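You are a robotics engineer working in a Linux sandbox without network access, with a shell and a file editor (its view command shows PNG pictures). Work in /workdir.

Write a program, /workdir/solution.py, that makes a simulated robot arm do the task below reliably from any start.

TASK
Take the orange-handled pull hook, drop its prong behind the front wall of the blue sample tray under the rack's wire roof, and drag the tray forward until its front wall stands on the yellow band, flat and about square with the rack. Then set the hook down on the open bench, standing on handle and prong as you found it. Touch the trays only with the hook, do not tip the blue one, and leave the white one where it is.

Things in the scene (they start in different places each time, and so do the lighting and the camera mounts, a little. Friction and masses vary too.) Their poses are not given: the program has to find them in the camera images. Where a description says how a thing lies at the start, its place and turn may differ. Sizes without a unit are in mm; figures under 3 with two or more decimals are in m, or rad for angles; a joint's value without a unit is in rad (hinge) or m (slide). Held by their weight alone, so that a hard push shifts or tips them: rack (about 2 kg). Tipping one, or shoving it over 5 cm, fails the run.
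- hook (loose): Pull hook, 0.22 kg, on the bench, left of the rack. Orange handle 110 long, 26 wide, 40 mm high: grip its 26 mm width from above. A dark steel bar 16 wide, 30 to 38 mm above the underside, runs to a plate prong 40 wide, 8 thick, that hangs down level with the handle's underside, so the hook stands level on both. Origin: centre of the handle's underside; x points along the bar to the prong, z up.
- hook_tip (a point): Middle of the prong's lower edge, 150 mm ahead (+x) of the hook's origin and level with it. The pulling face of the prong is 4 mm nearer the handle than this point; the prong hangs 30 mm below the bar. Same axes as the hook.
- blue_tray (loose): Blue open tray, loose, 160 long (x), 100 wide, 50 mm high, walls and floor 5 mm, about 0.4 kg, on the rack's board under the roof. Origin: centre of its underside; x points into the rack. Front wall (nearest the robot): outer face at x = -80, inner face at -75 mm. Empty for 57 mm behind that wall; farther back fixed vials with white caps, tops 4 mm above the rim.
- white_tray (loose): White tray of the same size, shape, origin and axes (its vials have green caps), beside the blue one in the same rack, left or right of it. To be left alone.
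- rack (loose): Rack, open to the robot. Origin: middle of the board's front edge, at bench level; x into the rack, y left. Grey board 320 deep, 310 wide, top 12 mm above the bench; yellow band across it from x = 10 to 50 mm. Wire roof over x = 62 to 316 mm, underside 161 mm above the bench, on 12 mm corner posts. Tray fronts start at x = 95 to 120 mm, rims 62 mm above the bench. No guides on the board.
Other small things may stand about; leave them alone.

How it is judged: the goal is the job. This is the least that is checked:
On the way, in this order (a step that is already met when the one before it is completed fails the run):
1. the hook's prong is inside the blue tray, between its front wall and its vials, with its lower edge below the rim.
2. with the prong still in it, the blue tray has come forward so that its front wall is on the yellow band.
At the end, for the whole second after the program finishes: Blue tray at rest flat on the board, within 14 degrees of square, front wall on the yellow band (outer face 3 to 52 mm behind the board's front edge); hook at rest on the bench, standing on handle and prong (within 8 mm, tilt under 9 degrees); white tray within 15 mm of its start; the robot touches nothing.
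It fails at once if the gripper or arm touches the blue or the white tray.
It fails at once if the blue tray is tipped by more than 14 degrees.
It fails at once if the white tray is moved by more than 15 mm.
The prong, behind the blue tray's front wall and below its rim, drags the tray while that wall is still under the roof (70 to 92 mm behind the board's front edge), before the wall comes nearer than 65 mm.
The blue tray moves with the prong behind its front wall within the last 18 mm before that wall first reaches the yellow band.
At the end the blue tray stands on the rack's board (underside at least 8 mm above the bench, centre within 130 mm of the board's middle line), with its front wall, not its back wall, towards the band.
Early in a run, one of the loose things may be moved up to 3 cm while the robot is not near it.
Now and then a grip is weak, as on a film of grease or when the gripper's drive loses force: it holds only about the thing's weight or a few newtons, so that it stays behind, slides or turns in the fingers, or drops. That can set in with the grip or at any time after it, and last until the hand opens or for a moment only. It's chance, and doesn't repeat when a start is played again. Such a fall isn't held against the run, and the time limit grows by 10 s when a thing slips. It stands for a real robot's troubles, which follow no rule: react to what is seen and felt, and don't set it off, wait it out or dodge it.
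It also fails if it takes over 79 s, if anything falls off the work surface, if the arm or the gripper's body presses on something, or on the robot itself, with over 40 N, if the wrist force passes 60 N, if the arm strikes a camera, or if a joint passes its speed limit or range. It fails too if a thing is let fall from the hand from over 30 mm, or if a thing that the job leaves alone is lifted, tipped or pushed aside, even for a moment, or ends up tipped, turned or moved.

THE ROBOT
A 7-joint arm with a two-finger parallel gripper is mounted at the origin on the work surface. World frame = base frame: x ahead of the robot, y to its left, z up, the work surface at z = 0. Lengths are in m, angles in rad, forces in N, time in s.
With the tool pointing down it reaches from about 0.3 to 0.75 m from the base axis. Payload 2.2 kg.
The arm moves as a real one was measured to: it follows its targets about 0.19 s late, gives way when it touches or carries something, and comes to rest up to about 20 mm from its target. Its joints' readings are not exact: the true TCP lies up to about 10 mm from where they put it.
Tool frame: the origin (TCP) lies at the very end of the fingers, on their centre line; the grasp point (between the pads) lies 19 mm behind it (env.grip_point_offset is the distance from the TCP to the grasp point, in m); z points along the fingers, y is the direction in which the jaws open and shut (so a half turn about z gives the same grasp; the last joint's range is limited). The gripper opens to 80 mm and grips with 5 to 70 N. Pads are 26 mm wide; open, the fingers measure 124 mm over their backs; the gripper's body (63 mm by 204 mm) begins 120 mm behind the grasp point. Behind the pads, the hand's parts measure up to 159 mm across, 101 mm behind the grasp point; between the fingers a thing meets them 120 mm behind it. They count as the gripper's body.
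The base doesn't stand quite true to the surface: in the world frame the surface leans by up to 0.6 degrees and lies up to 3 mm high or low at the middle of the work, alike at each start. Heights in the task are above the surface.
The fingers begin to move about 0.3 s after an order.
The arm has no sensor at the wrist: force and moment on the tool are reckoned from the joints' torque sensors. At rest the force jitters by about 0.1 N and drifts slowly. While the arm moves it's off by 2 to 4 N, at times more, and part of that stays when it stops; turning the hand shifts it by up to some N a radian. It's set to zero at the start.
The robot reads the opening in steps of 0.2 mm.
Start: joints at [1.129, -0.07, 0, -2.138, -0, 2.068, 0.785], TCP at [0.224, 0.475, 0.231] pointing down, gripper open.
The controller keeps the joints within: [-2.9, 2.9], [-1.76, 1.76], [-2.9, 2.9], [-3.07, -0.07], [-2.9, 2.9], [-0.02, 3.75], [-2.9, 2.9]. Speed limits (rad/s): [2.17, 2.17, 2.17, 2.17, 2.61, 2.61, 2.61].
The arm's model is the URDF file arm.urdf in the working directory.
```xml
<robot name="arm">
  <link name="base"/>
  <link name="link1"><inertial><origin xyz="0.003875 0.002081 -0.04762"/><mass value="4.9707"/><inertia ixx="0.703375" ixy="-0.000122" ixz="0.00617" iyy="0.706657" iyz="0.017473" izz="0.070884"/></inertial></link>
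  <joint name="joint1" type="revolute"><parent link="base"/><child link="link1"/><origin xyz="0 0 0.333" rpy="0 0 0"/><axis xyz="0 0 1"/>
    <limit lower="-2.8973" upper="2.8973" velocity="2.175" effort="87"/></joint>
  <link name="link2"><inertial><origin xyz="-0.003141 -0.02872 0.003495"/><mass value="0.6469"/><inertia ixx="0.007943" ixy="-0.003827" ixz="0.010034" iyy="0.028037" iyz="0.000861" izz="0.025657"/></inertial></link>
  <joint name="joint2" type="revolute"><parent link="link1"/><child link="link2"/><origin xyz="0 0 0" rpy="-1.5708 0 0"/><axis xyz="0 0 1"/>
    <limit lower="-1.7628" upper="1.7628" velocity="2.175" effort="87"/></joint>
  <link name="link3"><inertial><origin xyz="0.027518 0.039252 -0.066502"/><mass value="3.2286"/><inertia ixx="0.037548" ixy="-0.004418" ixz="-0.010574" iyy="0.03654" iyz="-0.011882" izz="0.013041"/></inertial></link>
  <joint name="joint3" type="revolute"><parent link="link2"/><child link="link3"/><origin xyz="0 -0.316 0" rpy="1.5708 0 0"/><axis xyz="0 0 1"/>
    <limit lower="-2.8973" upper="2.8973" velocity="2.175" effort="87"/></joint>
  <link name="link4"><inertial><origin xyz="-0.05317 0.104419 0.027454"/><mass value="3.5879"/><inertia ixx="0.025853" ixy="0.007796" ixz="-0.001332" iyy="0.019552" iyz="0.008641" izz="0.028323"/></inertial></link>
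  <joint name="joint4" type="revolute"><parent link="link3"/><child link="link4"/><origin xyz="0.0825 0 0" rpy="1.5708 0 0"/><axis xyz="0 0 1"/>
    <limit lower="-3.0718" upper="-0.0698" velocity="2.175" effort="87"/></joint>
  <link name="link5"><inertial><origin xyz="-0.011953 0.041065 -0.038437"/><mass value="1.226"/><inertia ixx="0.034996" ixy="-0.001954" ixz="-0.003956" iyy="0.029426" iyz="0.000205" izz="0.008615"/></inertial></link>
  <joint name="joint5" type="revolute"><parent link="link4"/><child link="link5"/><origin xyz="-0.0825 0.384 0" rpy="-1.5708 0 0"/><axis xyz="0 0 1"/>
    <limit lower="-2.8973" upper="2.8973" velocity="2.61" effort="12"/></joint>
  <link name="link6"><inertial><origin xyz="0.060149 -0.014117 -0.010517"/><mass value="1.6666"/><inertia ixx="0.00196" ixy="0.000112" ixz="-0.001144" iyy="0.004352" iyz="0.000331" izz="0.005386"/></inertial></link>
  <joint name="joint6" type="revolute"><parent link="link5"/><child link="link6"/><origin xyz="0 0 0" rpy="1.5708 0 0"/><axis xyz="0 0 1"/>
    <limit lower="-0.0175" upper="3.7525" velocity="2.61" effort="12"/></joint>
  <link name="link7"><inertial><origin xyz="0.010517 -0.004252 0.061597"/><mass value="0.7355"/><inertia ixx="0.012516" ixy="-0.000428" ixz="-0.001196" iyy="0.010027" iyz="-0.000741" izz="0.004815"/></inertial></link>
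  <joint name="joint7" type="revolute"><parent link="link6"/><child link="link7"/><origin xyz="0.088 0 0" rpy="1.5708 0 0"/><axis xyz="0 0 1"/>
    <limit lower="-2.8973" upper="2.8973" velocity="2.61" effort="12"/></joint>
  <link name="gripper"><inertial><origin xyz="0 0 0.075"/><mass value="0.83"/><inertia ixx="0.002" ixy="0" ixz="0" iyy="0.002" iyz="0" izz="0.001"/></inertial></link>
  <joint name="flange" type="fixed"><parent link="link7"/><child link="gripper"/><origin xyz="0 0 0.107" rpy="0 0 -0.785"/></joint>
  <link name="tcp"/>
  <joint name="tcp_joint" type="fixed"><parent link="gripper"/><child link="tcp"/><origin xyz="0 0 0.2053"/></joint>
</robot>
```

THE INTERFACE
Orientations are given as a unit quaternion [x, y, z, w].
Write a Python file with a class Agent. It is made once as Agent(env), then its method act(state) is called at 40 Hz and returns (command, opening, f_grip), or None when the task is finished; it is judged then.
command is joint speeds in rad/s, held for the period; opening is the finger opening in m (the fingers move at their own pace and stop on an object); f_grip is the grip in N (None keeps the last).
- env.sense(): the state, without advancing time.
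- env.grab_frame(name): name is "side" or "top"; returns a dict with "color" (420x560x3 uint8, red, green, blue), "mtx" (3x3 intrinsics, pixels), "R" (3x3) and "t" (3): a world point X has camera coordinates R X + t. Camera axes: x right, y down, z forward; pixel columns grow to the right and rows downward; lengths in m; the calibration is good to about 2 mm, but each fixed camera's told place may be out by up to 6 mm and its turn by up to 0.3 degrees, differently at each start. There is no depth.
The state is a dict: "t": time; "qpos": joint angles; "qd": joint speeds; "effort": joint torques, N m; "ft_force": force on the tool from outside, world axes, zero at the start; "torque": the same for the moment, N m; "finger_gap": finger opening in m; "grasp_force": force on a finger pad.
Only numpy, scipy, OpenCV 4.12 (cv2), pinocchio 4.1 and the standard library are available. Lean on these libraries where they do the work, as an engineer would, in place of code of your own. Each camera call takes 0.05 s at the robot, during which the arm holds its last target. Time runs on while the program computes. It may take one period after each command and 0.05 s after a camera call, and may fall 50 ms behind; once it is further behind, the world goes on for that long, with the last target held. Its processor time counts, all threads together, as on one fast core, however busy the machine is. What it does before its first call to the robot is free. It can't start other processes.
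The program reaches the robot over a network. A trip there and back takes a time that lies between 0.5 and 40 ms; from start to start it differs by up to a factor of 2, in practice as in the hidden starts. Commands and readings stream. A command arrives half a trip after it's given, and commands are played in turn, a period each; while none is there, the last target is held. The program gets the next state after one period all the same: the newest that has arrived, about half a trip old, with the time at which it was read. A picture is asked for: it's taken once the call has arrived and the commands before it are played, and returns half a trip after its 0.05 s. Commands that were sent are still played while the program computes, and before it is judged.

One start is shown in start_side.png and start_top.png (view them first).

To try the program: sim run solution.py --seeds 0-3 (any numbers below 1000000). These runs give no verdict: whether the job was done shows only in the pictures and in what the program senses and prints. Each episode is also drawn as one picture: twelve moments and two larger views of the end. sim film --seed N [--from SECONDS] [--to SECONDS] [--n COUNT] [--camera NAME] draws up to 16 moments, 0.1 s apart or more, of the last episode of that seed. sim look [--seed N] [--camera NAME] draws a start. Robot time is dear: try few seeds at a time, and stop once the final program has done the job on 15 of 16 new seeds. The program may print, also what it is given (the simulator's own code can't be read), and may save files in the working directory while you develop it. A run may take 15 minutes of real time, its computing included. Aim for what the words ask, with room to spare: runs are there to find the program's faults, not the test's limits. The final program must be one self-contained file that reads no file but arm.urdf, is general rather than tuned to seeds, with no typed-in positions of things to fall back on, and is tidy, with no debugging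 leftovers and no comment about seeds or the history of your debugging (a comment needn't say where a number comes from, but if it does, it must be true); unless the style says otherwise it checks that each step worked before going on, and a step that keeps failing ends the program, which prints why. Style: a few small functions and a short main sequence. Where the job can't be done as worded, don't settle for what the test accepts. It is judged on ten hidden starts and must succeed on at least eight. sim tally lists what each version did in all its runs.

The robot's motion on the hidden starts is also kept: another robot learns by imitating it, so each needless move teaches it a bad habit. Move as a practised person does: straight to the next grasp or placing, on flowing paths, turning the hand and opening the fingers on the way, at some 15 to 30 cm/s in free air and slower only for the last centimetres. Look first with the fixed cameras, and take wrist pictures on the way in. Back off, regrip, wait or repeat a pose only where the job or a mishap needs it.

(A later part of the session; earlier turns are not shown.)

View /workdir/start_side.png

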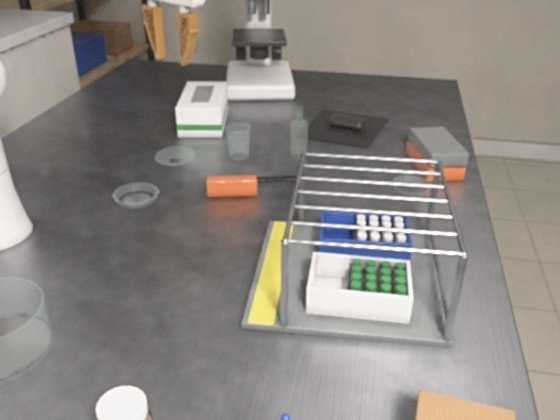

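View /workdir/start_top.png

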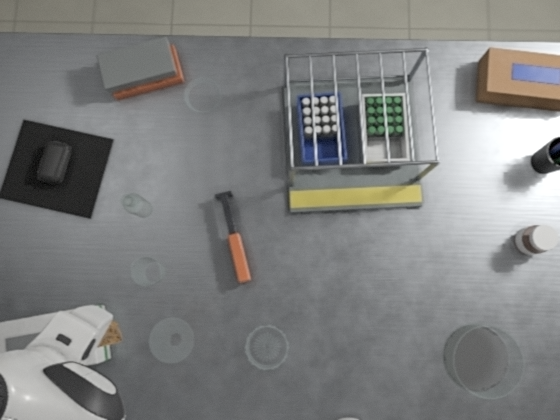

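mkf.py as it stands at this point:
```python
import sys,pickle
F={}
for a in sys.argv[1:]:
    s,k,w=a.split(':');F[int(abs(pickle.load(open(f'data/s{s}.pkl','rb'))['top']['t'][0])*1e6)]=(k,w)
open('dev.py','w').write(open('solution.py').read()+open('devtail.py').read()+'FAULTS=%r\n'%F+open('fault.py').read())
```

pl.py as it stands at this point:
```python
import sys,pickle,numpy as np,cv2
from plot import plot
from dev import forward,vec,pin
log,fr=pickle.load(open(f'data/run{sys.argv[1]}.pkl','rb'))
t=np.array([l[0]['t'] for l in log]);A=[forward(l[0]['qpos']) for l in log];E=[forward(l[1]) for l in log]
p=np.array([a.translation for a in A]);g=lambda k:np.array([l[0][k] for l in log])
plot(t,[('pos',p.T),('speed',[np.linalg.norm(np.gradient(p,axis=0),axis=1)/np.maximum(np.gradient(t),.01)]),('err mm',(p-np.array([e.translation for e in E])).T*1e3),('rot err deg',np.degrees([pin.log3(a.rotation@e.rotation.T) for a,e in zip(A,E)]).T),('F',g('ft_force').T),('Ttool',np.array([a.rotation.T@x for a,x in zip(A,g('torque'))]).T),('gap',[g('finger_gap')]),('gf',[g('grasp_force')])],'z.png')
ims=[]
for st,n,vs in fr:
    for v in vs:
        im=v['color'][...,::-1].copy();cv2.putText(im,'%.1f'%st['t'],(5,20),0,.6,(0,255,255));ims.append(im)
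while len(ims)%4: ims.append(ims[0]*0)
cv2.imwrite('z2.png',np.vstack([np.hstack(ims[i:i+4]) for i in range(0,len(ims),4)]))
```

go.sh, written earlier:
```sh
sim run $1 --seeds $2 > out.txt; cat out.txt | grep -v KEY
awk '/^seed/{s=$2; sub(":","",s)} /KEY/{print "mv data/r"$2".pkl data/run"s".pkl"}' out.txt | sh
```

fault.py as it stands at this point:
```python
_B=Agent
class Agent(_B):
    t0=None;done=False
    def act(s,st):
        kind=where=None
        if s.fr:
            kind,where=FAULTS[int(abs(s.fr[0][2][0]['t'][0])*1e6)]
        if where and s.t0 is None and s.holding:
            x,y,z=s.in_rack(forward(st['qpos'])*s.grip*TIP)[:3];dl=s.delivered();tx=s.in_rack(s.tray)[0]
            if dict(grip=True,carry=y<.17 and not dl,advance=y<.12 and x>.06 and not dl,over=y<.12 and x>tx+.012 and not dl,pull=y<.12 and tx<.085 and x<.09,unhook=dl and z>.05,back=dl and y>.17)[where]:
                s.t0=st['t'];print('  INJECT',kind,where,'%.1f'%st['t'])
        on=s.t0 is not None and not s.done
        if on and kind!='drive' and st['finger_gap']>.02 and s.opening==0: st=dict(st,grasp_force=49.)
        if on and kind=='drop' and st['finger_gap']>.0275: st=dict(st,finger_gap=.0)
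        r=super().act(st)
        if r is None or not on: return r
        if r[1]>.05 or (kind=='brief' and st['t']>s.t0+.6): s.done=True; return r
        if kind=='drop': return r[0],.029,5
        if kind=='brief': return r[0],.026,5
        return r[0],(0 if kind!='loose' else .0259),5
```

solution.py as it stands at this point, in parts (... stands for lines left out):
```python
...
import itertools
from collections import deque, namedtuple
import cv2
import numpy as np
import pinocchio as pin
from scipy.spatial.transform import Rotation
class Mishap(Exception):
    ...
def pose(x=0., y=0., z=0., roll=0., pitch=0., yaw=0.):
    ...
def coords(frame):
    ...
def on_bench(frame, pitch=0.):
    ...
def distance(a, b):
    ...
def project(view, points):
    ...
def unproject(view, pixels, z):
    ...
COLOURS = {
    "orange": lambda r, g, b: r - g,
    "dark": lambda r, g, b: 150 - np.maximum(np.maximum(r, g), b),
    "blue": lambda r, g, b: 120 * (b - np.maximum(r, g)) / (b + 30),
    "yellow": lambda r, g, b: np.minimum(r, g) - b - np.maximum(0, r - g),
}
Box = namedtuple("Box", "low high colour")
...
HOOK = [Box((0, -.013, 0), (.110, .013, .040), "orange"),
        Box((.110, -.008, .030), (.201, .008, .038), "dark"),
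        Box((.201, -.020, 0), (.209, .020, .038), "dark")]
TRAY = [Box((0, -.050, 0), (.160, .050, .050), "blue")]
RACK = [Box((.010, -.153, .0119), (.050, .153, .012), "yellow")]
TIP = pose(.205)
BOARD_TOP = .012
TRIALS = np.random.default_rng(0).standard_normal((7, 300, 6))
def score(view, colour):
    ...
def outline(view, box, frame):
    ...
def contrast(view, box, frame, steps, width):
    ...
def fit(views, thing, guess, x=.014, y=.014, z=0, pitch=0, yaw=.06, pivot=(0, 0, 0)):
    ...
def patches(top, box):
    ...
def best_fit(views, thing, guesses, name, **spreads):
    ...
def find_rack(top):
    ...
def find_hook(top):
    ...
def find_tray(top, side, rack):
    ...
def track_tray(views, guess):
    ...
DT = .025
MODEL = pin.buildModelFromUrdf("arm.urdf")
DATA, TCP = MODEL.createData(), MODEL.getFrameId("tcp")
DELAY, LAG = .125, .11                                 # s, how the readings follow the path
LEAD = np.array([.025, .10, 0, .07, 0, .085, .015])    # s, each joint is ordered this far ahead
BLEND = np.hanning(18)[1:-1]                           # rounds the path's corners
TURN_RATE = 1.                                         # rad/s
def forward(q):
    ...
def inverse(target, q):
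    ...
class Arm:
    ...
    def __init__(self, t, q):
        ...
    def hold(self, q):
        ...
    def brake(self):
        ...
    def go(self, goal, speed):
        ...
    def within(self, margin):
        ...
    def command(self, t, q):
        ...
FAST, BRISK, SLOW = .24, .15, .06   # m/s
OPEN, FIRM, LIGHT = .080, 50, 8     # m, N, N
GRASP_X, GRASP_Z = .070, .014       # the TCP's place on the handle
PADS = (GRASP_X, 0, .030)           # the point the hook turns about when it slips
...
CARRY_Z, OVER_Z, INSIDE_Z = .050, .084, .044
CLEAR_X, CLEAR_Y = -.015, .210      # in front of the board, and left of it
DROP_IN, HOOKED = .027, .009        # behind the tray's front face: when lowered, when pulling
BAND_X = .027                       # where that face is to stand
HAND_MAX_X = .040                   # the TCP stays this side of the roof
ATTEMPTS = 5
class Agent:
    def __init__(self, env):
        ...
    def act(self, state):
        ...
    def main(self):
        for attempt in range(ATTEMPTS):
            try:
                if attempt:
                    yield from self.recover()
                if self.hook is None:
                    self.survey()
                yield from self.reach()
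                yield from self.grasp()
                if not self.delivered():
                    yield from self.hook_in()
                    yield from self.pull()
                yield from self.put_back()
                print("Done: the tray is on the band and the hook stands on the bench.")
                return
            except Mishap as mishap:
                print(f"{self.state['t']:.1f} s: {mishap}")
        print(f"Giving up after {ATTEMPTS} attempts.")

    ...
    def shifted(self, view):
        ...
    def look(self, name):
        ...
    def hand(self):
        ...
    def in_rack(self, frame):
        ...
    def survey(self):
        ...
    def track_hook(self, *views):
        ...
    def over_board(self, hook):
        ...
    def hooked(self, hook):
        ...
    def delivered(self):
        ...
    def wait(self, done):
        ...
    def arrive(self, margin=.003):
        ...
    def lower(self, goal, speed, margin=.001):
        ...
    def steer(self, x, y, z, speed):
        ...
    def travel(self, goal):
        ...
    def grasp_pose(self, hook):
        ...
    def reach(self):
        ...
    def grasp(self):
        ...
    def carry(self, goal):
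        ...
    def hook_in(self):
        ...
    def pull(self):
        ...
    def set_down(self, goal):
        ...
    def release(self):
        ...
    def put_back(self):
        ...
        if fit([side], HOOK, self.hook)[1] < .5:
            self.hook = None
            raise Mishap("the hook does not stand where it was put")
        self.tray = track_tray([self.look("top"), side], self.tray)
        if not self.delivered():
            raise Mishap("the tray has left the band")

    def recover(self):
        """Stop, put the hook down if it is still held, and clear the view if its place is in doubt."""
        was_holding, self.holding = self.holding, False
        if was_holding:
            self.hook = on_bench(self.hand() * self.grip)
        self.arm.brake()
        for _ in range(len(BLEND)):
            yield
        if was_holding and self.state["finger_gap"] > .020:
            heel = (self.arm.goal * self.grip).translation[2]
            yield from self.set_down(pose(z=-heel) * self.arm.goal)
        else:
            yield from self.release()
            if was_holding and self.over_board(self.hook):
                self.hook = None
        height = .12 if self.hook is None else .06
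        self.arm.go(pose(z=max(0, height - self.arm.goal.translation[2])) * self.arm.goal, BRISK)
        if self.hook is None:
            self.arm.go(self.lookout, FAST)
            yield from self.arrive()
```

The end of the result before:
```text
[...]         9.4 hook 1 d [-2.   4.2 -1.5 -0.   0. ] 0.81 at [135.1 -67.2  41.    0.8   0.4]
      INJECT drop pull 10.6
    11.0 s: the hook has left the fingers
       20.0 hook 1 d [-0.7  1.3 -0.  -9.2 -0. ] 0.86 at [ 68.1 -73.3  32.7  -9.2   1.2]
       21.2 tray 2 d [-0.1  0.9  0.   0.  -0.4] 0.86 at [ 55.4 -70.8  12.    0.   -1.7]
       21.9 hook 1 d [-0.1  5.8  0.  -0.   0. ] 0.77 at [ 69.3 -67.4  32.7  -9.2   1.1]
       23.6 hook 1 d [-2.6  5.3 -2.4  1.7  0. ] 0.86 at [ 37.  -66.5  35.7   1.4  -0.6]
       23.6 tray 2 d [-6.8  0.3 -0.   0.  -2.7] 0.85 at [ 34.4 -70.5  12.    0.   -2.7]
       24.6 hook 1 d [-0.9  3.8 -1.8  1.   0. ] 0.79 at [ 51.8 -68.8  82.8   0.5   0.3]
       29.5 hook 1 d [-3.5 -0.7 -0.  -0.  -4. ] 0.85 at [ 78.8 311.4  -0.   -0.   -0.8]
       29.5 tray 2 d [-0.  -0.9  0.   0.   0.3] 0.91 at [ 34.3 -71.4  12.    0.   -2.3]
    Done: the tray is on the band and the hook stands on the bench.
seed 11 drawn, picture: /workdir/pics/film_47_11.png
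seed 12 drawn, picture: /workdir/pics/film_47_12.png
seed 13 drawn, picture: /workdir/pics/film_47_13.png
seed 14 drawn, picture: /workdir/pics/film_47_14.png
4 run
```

```bash
cd /workdir; python3 - <<'E'
s=open('solution.py').read()
def rep(a,b):
    global s
    assert s.count(a)==1,a
    s=s.replace(a,b)
rep('''            if was_holding and self.over_board(self.hook):
                self.hook = None
''','''        if afresh:
            self.hook = None
''')
rep("def recover(self):","def recover(self, afresh):")
rep("self.recover()","self.recover(afresh=attempt == 2)")
open('solution.py','w').write(s)
s=open('fault.py').read()
s=s.replace("        if where and s.t0","""        global GRASP_X,PADS
        GRASP_X=.022 if kind=='pivot' and not s.done else .07;PADS=(GRASP_X,0,.03)
        if where and s.t0""")
open('fault.py','w').write(s)
E
python3 mkf.py 0:loose:grip 1:pivot:grip 2:drop:over 3:pivot:unhook 4:pivot:advance 5:loose:pull 6:drop:back 7:drive:carry; sh go.sh dev.py 0-7 | grep -v " rack "
```

```text
seed 0: ran (22.65 s, 0.23 s of it while the program computed)
  peaks (forces smoothed over 0.04 s; joint_speed as a share of its limit): {'wrist_N': 3.42, 'joint_speed': 0.3}
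  printed:
        1.7 hook 1 d [-1.2  3.2 -0.   0.  -1.1] 0.94 at [-120.3  524.9   -0.     0.    45.2]
        2.9 tray 2 d [-0.4 -0.6  0.  -0.   0.6] 0.44 at [110.7  68.5  12.    0.    3.1]
        3.6 hook 1 d [ 0.4  3.5 -0.  -0.  -0. ] 0.83 at [-121.5  528.7   -0.     0.    46.3]
      INJECT loose grip 3.7
        4.4 hook 1 d [ 1.  -0.4 -0.8  8.6  0. ] 0.89 at [-113.1  510.2   23.6    7.1   43.5]
    4.4 s: the hook has slipped in the fingers
        7.2 hook 1 d [-0.9  6.8 -0.  -0.  -2.9] 0.76 at [-88.4 397.4  -0.   -0.   30.3]
        8.4 tray 2 d [ 0.1 -2.5 -0.  -0.   0.4] 0.43 at [110.9  66.1  12.    0.    3.5]
        9.1 hook 1 d [0.5 2.7 0.  0.  0. ] 0.67 at [-90.5 402.3  -0.   -0.   33.1]
        9.9 hook 1 d [-0.9 -0.1  0.4  1.8  0. ] 0.85 at [-81.6 385.8  40.7   0.7  30.5]
       11.2 hook 2 d [-1.   0.7 -0.1  1.4  0. ] 0.64 at [-17.6  68.1  52.8   1.3  -0.1]
       11.2 tray 2 d [-0.   1.5 -0.   0.   0.1] 0.46 at [110.7  67.2  12.    0.    3.5]
       13.4 hook 1 d [-0.8  2.8 -1.8  1.1 -0. ] 0.82 at [132.2  72.7  39.5   1.9  -0.1]
       15.4 hook 1 d [-1.2  2.6 -1.3  1.   0. ] 0.79 at [34.8 69.5 39.4  1.3  0.4]
       15.4 tray 2 d [-38.2   8.5  -0.   -0.   -1.7] 0.56 at [30.6 75.7 12.  -0.  -1.7]
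       16.5 hook 1 d [ 0.8  0.5 -0.5  0.6 -0. ] 0.80 at [51.7 68.7 83.2 -0.3  0.4]
       21.1 hook 1 d [ 3.4  6.9  0.   0.  -2.9] 0.97 at [-116.5  525.8   -0.     0.    43. ]
       21.1 tray 2 d [-0.   0.1 -0.  -0.  -0.2] 0.60 at [30.6 75.9 12.  -0.  -1.9]
    Done: the tray is on the band and the hook stands on the bench.
seed 1: ran (23.66 s, 0.33 s of it while the program computed)
  peaks (forces smoothed over 0.04 s; joint_speed as a share of its limit): {'wrist_N': 12.71, 'joint_speed': 0.42}
  printed:
        1.9 hook 1 d [ 1.6 -0.3 -0.   0.  -1.5] 0.90 at [ 77.8 321.1   0.    0.    9.1]
        3.4 tray 2 d [ 0.2  0.   0.  -0.   0. ] 0.78 at [109.7  68.3  12.   -0.    0.1]
        4.1 hook 1 d [ 0.1 -2.8  0.  -0.   0. ] 0.78 at [ 76.  323.1   0.    0.   10.7]
      INJECT pivot grip 4.2
        4.9 hook 1 d [ 2.2 -0.2 -0.3 14.1  0. ] 0.80 at [ 55.  311.    0.7  13.   10.2]
    4.9 s: the hook has slipped in the fingers
        8.8 hook 1 d [ 2.  33.6 -0.  -0.  -8.1] 0.96 at [  4.4 240.    0.   -0.   -1.4]
       10.2 tray 2 d [-0.1 -0.1  0.  -0.   0. ] 0.77 at [109.6  68.   12.   -0.    0.1]
       10.9 hook 1 d [ 4.3 -1.2 -0.  -0.  -0. ] 0.80 at [  8.5 239.7   0.   -0.   -1.2]
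       11.7 hook 1 d [ 0.4  1.7 -0.9  1.4 -0. ] 0.90 at [  4.6 231.   43.6   0.8  -2. ]
       12.6 hook 2 d [ 2.5  4.3  0.4  1.3 -0. ] 0.71 at [-12.5  69.5  54.5   1.3  -0.5]
       12.6 tray 2 d [ 0.5  0.2 -0.   0.  -0.2] 0.72 at [110.2  68.4  12.   -0.   -0.1]
       14.9 hook 1 d [-3.6  4.7 -1.  -1.8  0. ] 0.74 at [132.7  73.1  46.1  -0.9  -0.1]
       16.9 hook 1 d [-1.9  3.3 -1.8  0.2 -0. ] 0.85 at [33.4 71.1 41.   0.4  0.6]
       16.9 tray 2 d [-39.8   1.1  -0.    0.   -0.9] 0.75 at [28.8 69.5 12.   0.  -0.9]
       17.9 hook 1 d [-1.4  2.8 -1.8 -0.2  0. ] 0.82 at [48.  70.9 83.3 -1.   0.3]
       22.2 hook 1 d [-1.3  3.4  0.  -0.  -3.9] 0.92 at [ 74.7 314.1   0.   -0.    6.9]
       22.2 tray 2 d [-0.4  0.3  0.  -0.   0.1] 0.81 at [28.4 69.8 12.  -0.  -0.8]
    Done: the tray is on the band and the hook stands on the bench.
seed 2: ran (29.24 s, 0.57 s of it while the program computed)
  peaks (forces smoothed over 0.04 s; joint_speed as a share of its limit): {'wrist_N': 3.42, 'joint_speed': 0.24}
  printed:
        2.2 hook 1 d [16.6  2.7 -0.   0.  -1.1] 0.79 at [-48.2 292.8  -0.    0.   28.5]
        3.5 tray 2 d [ 0.1  0.2  0.  -0.  -0.2] 0.49 at [102.4  72.   12.   -0.   -2.1]
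        4.2 hook 1 d [-0.5  2.6 -0.  -0.   0. ] 0.76 at [-49.8 296.6  -0.   -0.   28.6]
        5.0 hook 1 d [-0.2 -1.  -0.8  0.7 -0. ] 0.84 at [-35.9 268.   43.   -0.2  24.2]
        5.8 hook 2 d [-0.6  2.8 -1.8  0.8 -0. ] 0.54 at [-13.2  73.8  52.7   0.7   0.1]
        5.8 tray 2 d [-0.1  0.1  0.  -0.  -0. ] 0.50 at [102.3  72.1  12.   -0.   -2.1]
      INJECT drop over 7.4
    7.8 s: the hook has left the fingers
        9.0 hook 1 d [-8.  -1.6 -0.  -2.4  0. ] 0.41 at [113.2  68.8   8.4  -2.4  -0.5]
    9.0 s: the hook is not where it was
       15.9 hook 1 d [-1.9  0.1 -0.  -4.8 -0. ] 0.55 at [119.9  62.   17.1  -4.8   5.3]
       17.1 tray 2 d [ 0.5  0.   0.  -0.   0. ] 0.45 at [102.6  71.9  12.    0.   -2. ]
       17.6 hook 1 d [-3.   1.7 -0.   0.   0. ] 0.48 at [116.9  65.4  16.9  -4.8   5.5]
    17.6 s: the fingers have not closed on the handle's width
       19.1 hook 1 d [ 1.3  0.9  0.  -3.9 -0. ] 0.46 at [118.4  66.5  13.8  -3.9   5.5]
    19.1 s: the hook is not where it was
       26.0 hook 1 d [-1.2  0.2 -0.  -5.2  0. ] 0.55 at [120.4  59.9  18.5  -5.2   2.8]
       27.3 tray 2 d [ 0.3  0.1 -0.  -0.  -0.1] 0.45 at [102.6  71.7  12.   -0.   -2. ]
       27.8 hook 1 d [-4.6  1.8  0.   0.   0. ] 0.48 at [115.6  64.1  18.1  -5.2   2.8]
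    27.8 s: the fingers have not closed on the handle's width
    Giving up after 5 attempts.
seed 3: ran (25.77 s, 0.3 s of it while the program computed)
  peaks (forces smoothed over 0.04 s; joint_speed as a share of its limit): {'wrist_N': 5.06, 'joint_speed': 0.36}
  printed:
        2.4 hook 1 d [ 20.8 -18.8  -0.   -0.   -2.3] 0.76 at [150.8 372.1  -0.   -0.    5.5]
        3.9 tray 2 d [ 0.2  1.8  0.  -0.  -0.3] 0.60 at [112.4  63.8  12.   -0.    0.3]
        4.5 hook 1 d [ 1.4 -4.6  0.  -0.  -0. ] 0.64 at [149.7 368.4   0.   -0.    5.8]
        5.3 hook 1 d [-3.4 -2.3 -1.5  0.7  0. ] 0.73 at [140.  356.4  41.7  -0.6   5.3]
        7.0 hook 2 d [ 1.5  8.3 -3.5  0.5  0. ] 0.78 at [-14.5  69.5  51.3   0.2  -0.3]
        7.0 tray 2 d [ 0.   0.5 -0.  -0.  -0.2] 0.61 at [112.5  63.9  12.   -0.   -0.1]
        9.2 hook 1 d [-1.6  0.8 -0.1 -0.2  0. ] 0.76 at [136.3  64.9  43.    0.6   0.5]
       11.3 hook 1 d [-1.8  1.1 -1.  -0.1 -0. ] 0.75 at [33.9 64.6 42.3  0.1 -0.4]
       11.3 tray 2 d [-41.4  -1.8   0.   -0.    0.1] 0.55 at [28.3 62.1 12.  -0.   0.1]
      INJECT pivot unhook 12.1
       12.3 hook 1 d [ 3.6 -5.5 -0.1 20.2  0. ] 0.73 at [34.3 56.  26.4 19.  -0.3]
    12.3 s: the hook has slipped in the fingers
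       16.3 hook 1 d [ 3.  -1.8 -0.  -8.5  0. ] 0.79 at [44.5 61.6 30.4 -8.5 -0.1]
       17.7 tray 2 d [-7.5  0.6 -0.   0.  -0.9] 0.63 at [20.8 62.6 12.   0.  -0.7]
       18.3 hook 1 d [ 2.1  0.8  0.  -0.   0. ] 0.73 at [44.9 61.9 30.7 -8.5 -0.3]
       19.6 hook 1 d [ 0.7  2.3 -1.6 -1.1  0. ] 0.81 at [53.6 68.1 85.1 -1.9  0.3]
       24.2 hook 1 d [ 2.5 -4.5  0.   0.  -2.7] 0.68 at [151.1 352.4   0.    0.    2.9]
       24.2 tray 2 d [ 0.1 -0.4  0.   0.   0.2] 0.62 at [21.  62.2 12.   0.  -0.6]
    Done: the tray is on the band and the hook stands on the bench.
seed 4: ran (36.63 s, 0.53 s of it while the program computed)
  peaks (forces smoothed over 0.04 s; joint_speed as a share of its limit): {'wrist_N': 8.45, 'joint_speed': 0.38}
  printed:
        2.2 hook 1 d [-0.1  3.8 -0.   0.  -1.3] 0.71 at [ 35.1 289.1  -0.    0.   34.2]
        3.7 tray 2 d [-0.   0.6 -0.  -0.  -0.3] 0.72 at [116.6  77.4  12.   -0.   -1.4]
        4.3 hook 1 d [-1.6  3.4 -0.  -0.   0. ] 0.67 at [ 33.4 292.6  -0.    0.   35.4]
    4.5 s: the grip has gone weak
        6.9 hook 1 d [ 6.6  6.5 -0.   0.  -2.5] 0.65 at [ 35.2 290.6  -0.    0.   32.9]
        8.2 tray 2 d [ 0.1 -0.1 -0.   0.   0.1] 0.73 at [116.6  77.6  12.   -0.   -1.3]
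        8.9 hook 1 d [ 1.5  4.1  0.   0.  -0. ] 0.65 at [ 33.1 294.1   0.   -0.   32.9]
        9.7 hook 1 d [-2.6  1.6 -0.5  2.2 -0. ] 0.74 at [ 27.4 277.   39.3   0.9  29.1]
       10.6 hook 2 d [-2.4 -3.2 -0.3  2.3  0. ] 0.72 at [-17.6  73.   48.2   2.3   0. ]
       10.6 tray 2 d [-0.1 -0.3  0.  -0.   0.1] 0.71 at [116.5  76.9  12.   -0.   -1.2]
      INJECT pivot advance 11.8
       12.8 hook 1 d [-2.7  1.2 -0.2 10.7 -0. ] 0.76 at [128.1  76.7   9.4  11.5  -0.4]
    12.8 s: the hook has slipped in the fingers
       21.1 hook 1 d [-5.1  4.4  0.  -2.2 -0. ] 0.80 at [140.1  80.1   7.9  -2.2  -2.8]
       22.4 tray 2 d [-0.6  1.1  0.  -0.  -0.4] 0.68 at [145.7  76.4  12.   -0.   -1.6]
       23.0 hook 1 d [-1.   5.7  0.  -0.   0. ] 0.66 at [139.3  86.    7.8  -2.2  -2.9]
       24.1 hook 1 d [ 1.2  7.   2.6  3.8 -0. ] 0.58 at [143.1  91.8  82.2   2.3  -0.5]
       25.3 hook 2 d [ 4.4 -4.9  7.   2.8 -0. ] 0.65 at [-14.5  68.8  81.6   3.2   0.4]
       25.3 tray 2 d [ 0.7 -0.9  0.  -0.   0.3] 0.72 at [146.3  75.4  12.   -0.   -1. ]
       27.7 hook 1 d [ 1.   3.   0.7  1.3 -0. ] 0.88 at [171.   77.8  41.3   1.8  -0.2]
       30.3 hook 1 d [0.3 2.1 0.4 0.8 0. ] 0.85 at [35.7 77.6 41.2  1.   0.2]
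       30.3 tray 2 d [-58.   -0.5  -0.   -0.   -1.6] 0.64 at [28.7 74.8 12.  -0.  -1.6]
       31.2 hook 1 d [-0.9  2.8 -0.1  1.3 -0. ] 0.77 at [46.3 81.1 83.9  0.3 -0.1]
       35.1 hook 1 d [ 4.5  8.3  0.   0.  -2.4] 0.70 at [ 37.  291.2   0.   -0.   33.2]
       35.1 tray 2 d [ 0.2  0.4  0.   0.  -0.2] 0.65 at [28.9 75.2 12.  -0.  -1.8]
    Done: the tray is on the band and the hook stands on the bench.
seed 5: ran (24.77 s, 0.29 s of it while the program computed)
  peaks (forces smoothed over 0.04 s; joint_speed as a share of its limit): {'wrist_N': 4.29, 'joint_speed': 0.34}
  printed:
        1.9 hook 1 d [-2.   4.7  0.  -0.  -1.2] 0.80 at [  4.8 415.8   0.   -0.   20.3]
        3.1 tray 2 d [-0.1  0.9 -0.  -0.  -0.5] 0.82 at [ 98.4 -70.9  12.   -0.   -2.8]
        3.8 hook 1 d [-1.9  6.8  0.  -0.   0. ] 0.82 at [  2.3 422.2  -0.    0.   21.5]
        4.6 hook 1 d [ 2.6 -0.9 -0.   1.2 -0. ] 0.84 at [ 10.1 403.4  42.3  -0.1  19.8]
        6.6 hook 2 d [ 3.9 -2.6 -1.3  1.1  0. ] 0.68 at [-11.5 -72.2  57.9   0.2  -0.1]
        6.6 tray 2 d [-0.1  0.6 -0.  -0.  -0.1] 0.83 at [ 98.2 -69.8  12.   -0.   -2.9]
        8.8 hook 1 d [-0.8  2.5 -0.3  0.3  0. ] 0.81 at [121.5 -67.8  42.5   1.1   0.4]
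      INJECT loose pull 9.8
       10.6 hook 1 d [-0.4 -2.7 -3.   3.3  0. ] 0.69 at [ 34.2 -72.5  32.3   3.6  -0.3]
       10.6 tray 2 d [-30.8  -1.    0.   -0.   -2.4] 0.84 at [ 31.8 -70.8  12.   -0.   -2.4]
       11.6 hook 1 d [ 9.7  7.   1.8 13.1 -0. ] 0.13 at [ 53.2 -66.6  58.6  12.1  -0.3]
    11.6 s: the hook has slipped in the fingers
       15.1 hook 1 d [-8.6  1.9 -0.  -8.9  0. ] 0.72 at [ 38.3 -68.5  31.6  -8.9  -0. ]
       16.5 tray 2 d [ 0.5 -0.1  0.   0.  -0.2] 0.85 at [ 32.3 -70.9  12.    0.   -2.6]
       17.1 hook 1 d [ 3.3  2.4  0.  -0.  -0. ] 0.74 at [ 39.5 -66.   32.1  -8.9  -0.1]
       18.4 hook 1 d [ 3.9  2.4 -0.2  0.3 -0. ] 0.87 at [ 59.7 -59.5  80.9  -0.6   0.4]
       23.2 hook 1 d [ 3.2  8.7 -0.  -0.  -2.1] 0.83 at [  3.5 421.6  -0.   -0.   19.2]
       23.2 tray 2 d [-0.4 -0.7  0.  -0.   0.2] 0.89 at [ 31.9 -71.6  12.    0.   -2.4]
    Done: the tray is on the band and the hook stands on the bench.
seed 6: ran (23.52 s, 0.33 s of it while the program computed)
  peaks (forces smoothed over 0.04 s; joint_speed as a share of its limit): {'wrist_N': 3.43, 'joint_speed': 0.32}
  printed:
        2.0 hook 1 d [ 0.3 -1.  -0.  -0.  -1.4] 0.87 at [ 37.9 400.8  -0.   -0.    6.3]
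        3.3 tray 2 d [ 0.   0.3  0.  -0.  -0.2] 0.87 at [119.7 -69.5  12.    0.   -1.1]
        3.9 hook 1 d [ 1.4  1.5 -0.  -0.   0. ] 0.80 at [ 35.1 409.4  -0.   -0.    8. ]
        4.7 hook 1 d [ 0.3  1.7 -1.2  1.4  0. ] 0.92 at [ 37.4 391.3  40.8   0.2   6.6]
        6.8 hook 2 d [ 3.6  3.3  0.   1.1 -0. ] 0.74 at [-11.5 -64.8  58.9   0.2  -0. ]
        6.8 tray 2 d [-0.  -0.3 -0.   0.   0.1] 0.88 at [119.6 -69.9  12.   -0.   -1. ]
        9.1 hook 1 d [-0.4  3.8 -1.1  0.5  0. ] 0.78 at [142.8 -64.7  41.4   1.2   0.4]
       11.2 hook 1 d [-1.1  3.  -1.7  0.3  0. ] 0.79 at [ 35.2 -66.5  40.1   0.6  -0.2]
       11.2 tray 2 d [-44.3   0.1  -0.   -0.   -1.4] 0.78 at [ 29.  -69.8  12.   -0.   -1.4]
       12.2 hook 1 d [ 1.6  2.  -1.2  0.2  0. ] 0.74 at [ 50.3 -71.4  84.1  -0.8  -0.2]
      INJECT drop back 13.7
    14.1 s: the hook has left the fingers
       16.0 hook 1 d [ 5.5 45.5 -0.  -0.   1.5] 0.90 at [-12.7 303.9  -0.   -0.    6.9]
       17.5 tray 2 d [ 0.1  0.1 -0.   0.  -0.1] 0.80 at [ 29.4 -69.8  12.   -0.   -1.5]
       18.2 hook 1 d [-0.7  1.8  0.   0.  -0. ] 0.86 at [-13.5 306.7  -0.   -0.    7.3]
       19.0 hook 1 d [-0.1  3.3 -0.8  1.3  0. ] 0.91 at [  2.  326.2  35.5   0.9   7.2]
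       22.0 hook 1 d [ 0.5  6.2  0.   0.  -3.5] 0.88 at [ 35.4 400.7  -0.   -0.    4.6]
       22.0 tray 2 d [-0.  -0.5 -0.   0.   0.3] 0.80 at [ 29.3 -70.3  12.   -0.   -1.2]
    Done: the tray is on the band and the hook stands on the bench.
seed 7: ran (23.23 s, 0.31 s of it while the program computed)
  peaks (forces smoothed over 0.04 s; joint_speed as a share of its limit): {'wrist_N': 3.53, 'joint_speed': 0.33}
  printed:
        2.2 hook 1 d [ 0.7 -0.  -0.  -0.  -0.5] 0.80 at [ 40.8 434.7  -0.   -0.   35.9]
        3.5 tray 2 d [-0.1 -0.2 -0.   0.   0.2] 0.69 at [117.2  67.6  12.    0.    1.6]
        4.1 hook 1 d [ 0.8  3.7 -0.  -0.   0. ] 0.69 at [ 35.4 441.5   0.    0.   37. ]
        4.9 hook 1 d [-0.8  0.1 -0.1  1.9  0. ] 0.75 at [ 37.6 420.7  43.7   0.4  34. ]
      INJECT drive carry 5.9
    6.0 s: the grip has gone weak
        9.1 hook 1 d [-1.4  3.5  0.   0.  -2.1] 0.78 at [-18.3  61.8   0.    0.   -2.5]
       10.3 tray 2 d [-0.1 -0.2 -0.  -0.   0.3] 0.71 at [117.   67.6  12.   -0.    2. ]
       10.9 hook 1 d [-0.6  1.7  0.  -0.  -0. ] 0.70 at [-18.1  68.    0.   -0.   -0. ]
       11.7 hook 1 d [-1.   3.9  0.1  1.6  0. ] 0.84 at [-12.3  72.6  43.7   1.3  -0.1]
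       11.9 hook 2 d [-0.6  1.2  0.8  1.4 -0. ] 0.63 at [-11.4  70.   61.5   0.5  -0.1]
       11.9 tray 2 d [-0.3  0.1 -0.   0.   0. ] 0.72 at [116.6  67.7  12.   -0.    2. ]
       14.1 hook 1 d [ 0.4  2.4 -0.6  2.   0. ] 0.88 at [139.9  72.3  37.9   2.7  -0.3]
       16.2 hook 1 d [-0.2  2.7 -0.9 -0.2 -0. ] 0.81 at [35.8 70.3 42.1  0.1  0.5]
       16.2 tray 2 d [-38.9   3.1  -0.    0.   -0.7] 0.66 at [32.9 70.8 12.   0.  -0.7]
       17.3 hook 1 d [ 1.4  1.5 -0.4  0.3 -0. ] 0.78 at [54.8 70.5 84.  -0.5  0.3]
       21.7 hook 1 d [ 4.1  6.   0.  -0.  -2.2] 0.80 at [ 37.3 439.7   0.   -0.   34.7]
       21.7 tray 2 d [-0.4  0.5  0.  -0.  -0.2] 0.69 at [32.5 71.2 12.  -0.  -0.9]
    Done: the tray is on the band and the hook stands on the bench.
seed 0 drawn, picture: /workdir/pics/film_55_0.png
seed 1 drawn, picture: /workdir/pics/film_55_1.png
seed 2 drawn, picture: /workdir/pics/film_55_2.png
seed 3 drawn, picture: /workdir/pics/film_55_3.png
seed 4 drawn, picture: /workdir/pics/film_55_4.png
seed 5 drawn, picture: /workdir/pics/film_55_5.png
seed 6 drawn, picture: /workdir/pics/film_55_6.png
seed 7 drawn, picture: /workdir/pics/film_55_7.png
8 run
```

View /workdir/pics/film_55_2.png

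```bash
cd /workdir; sim film --seed 4 --from 11.6 --to 23.5 --n 16 --camera side; python3 pl.py 4
```

View /workdir/z.png

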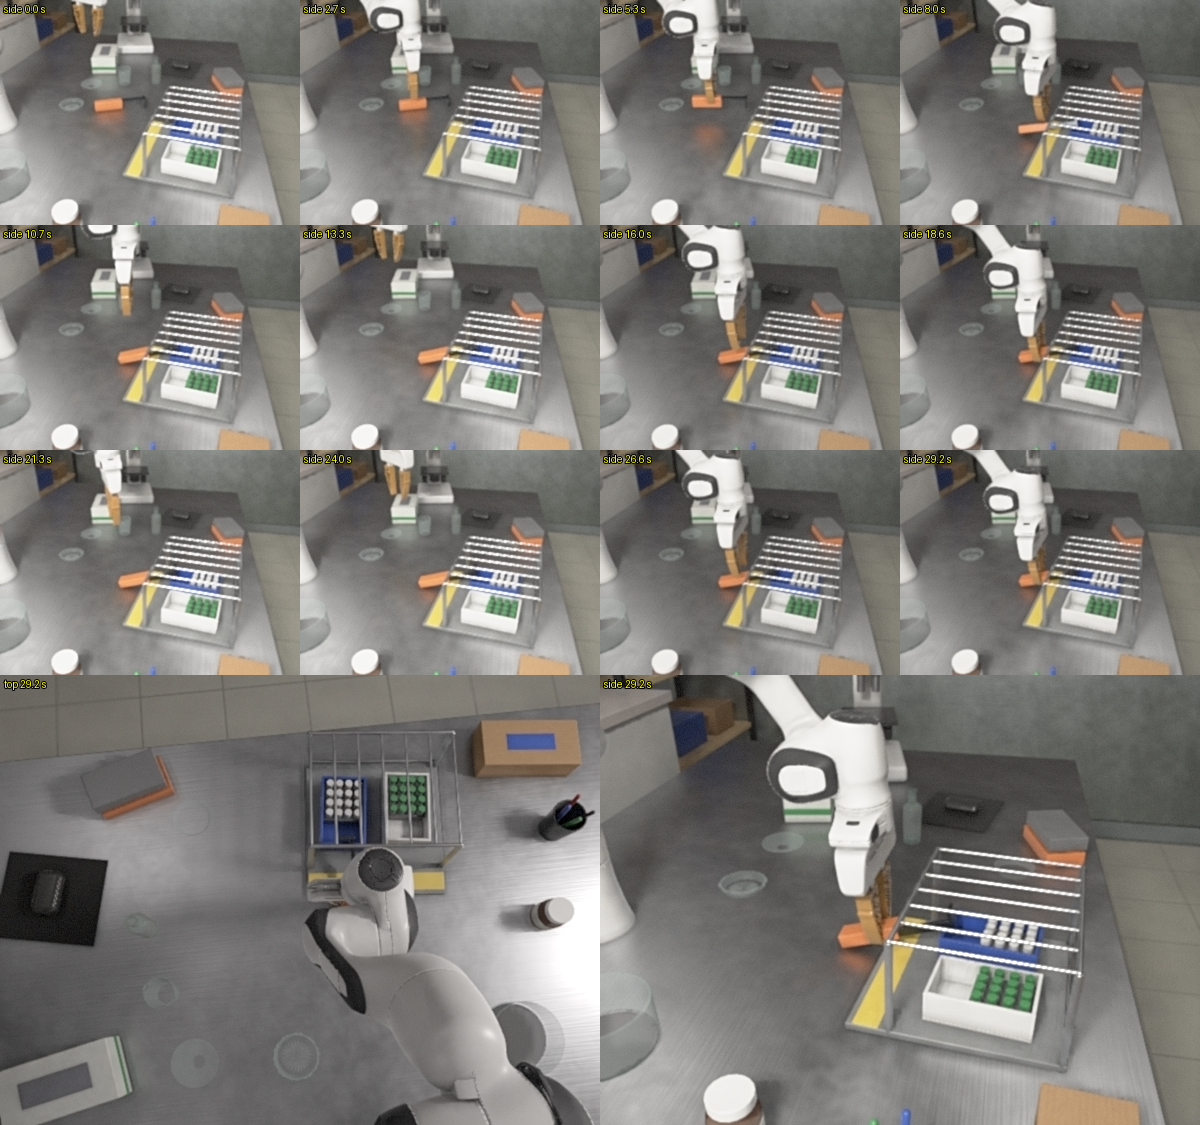

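```text
picture: /workdir/pics/part_1_4.png
```

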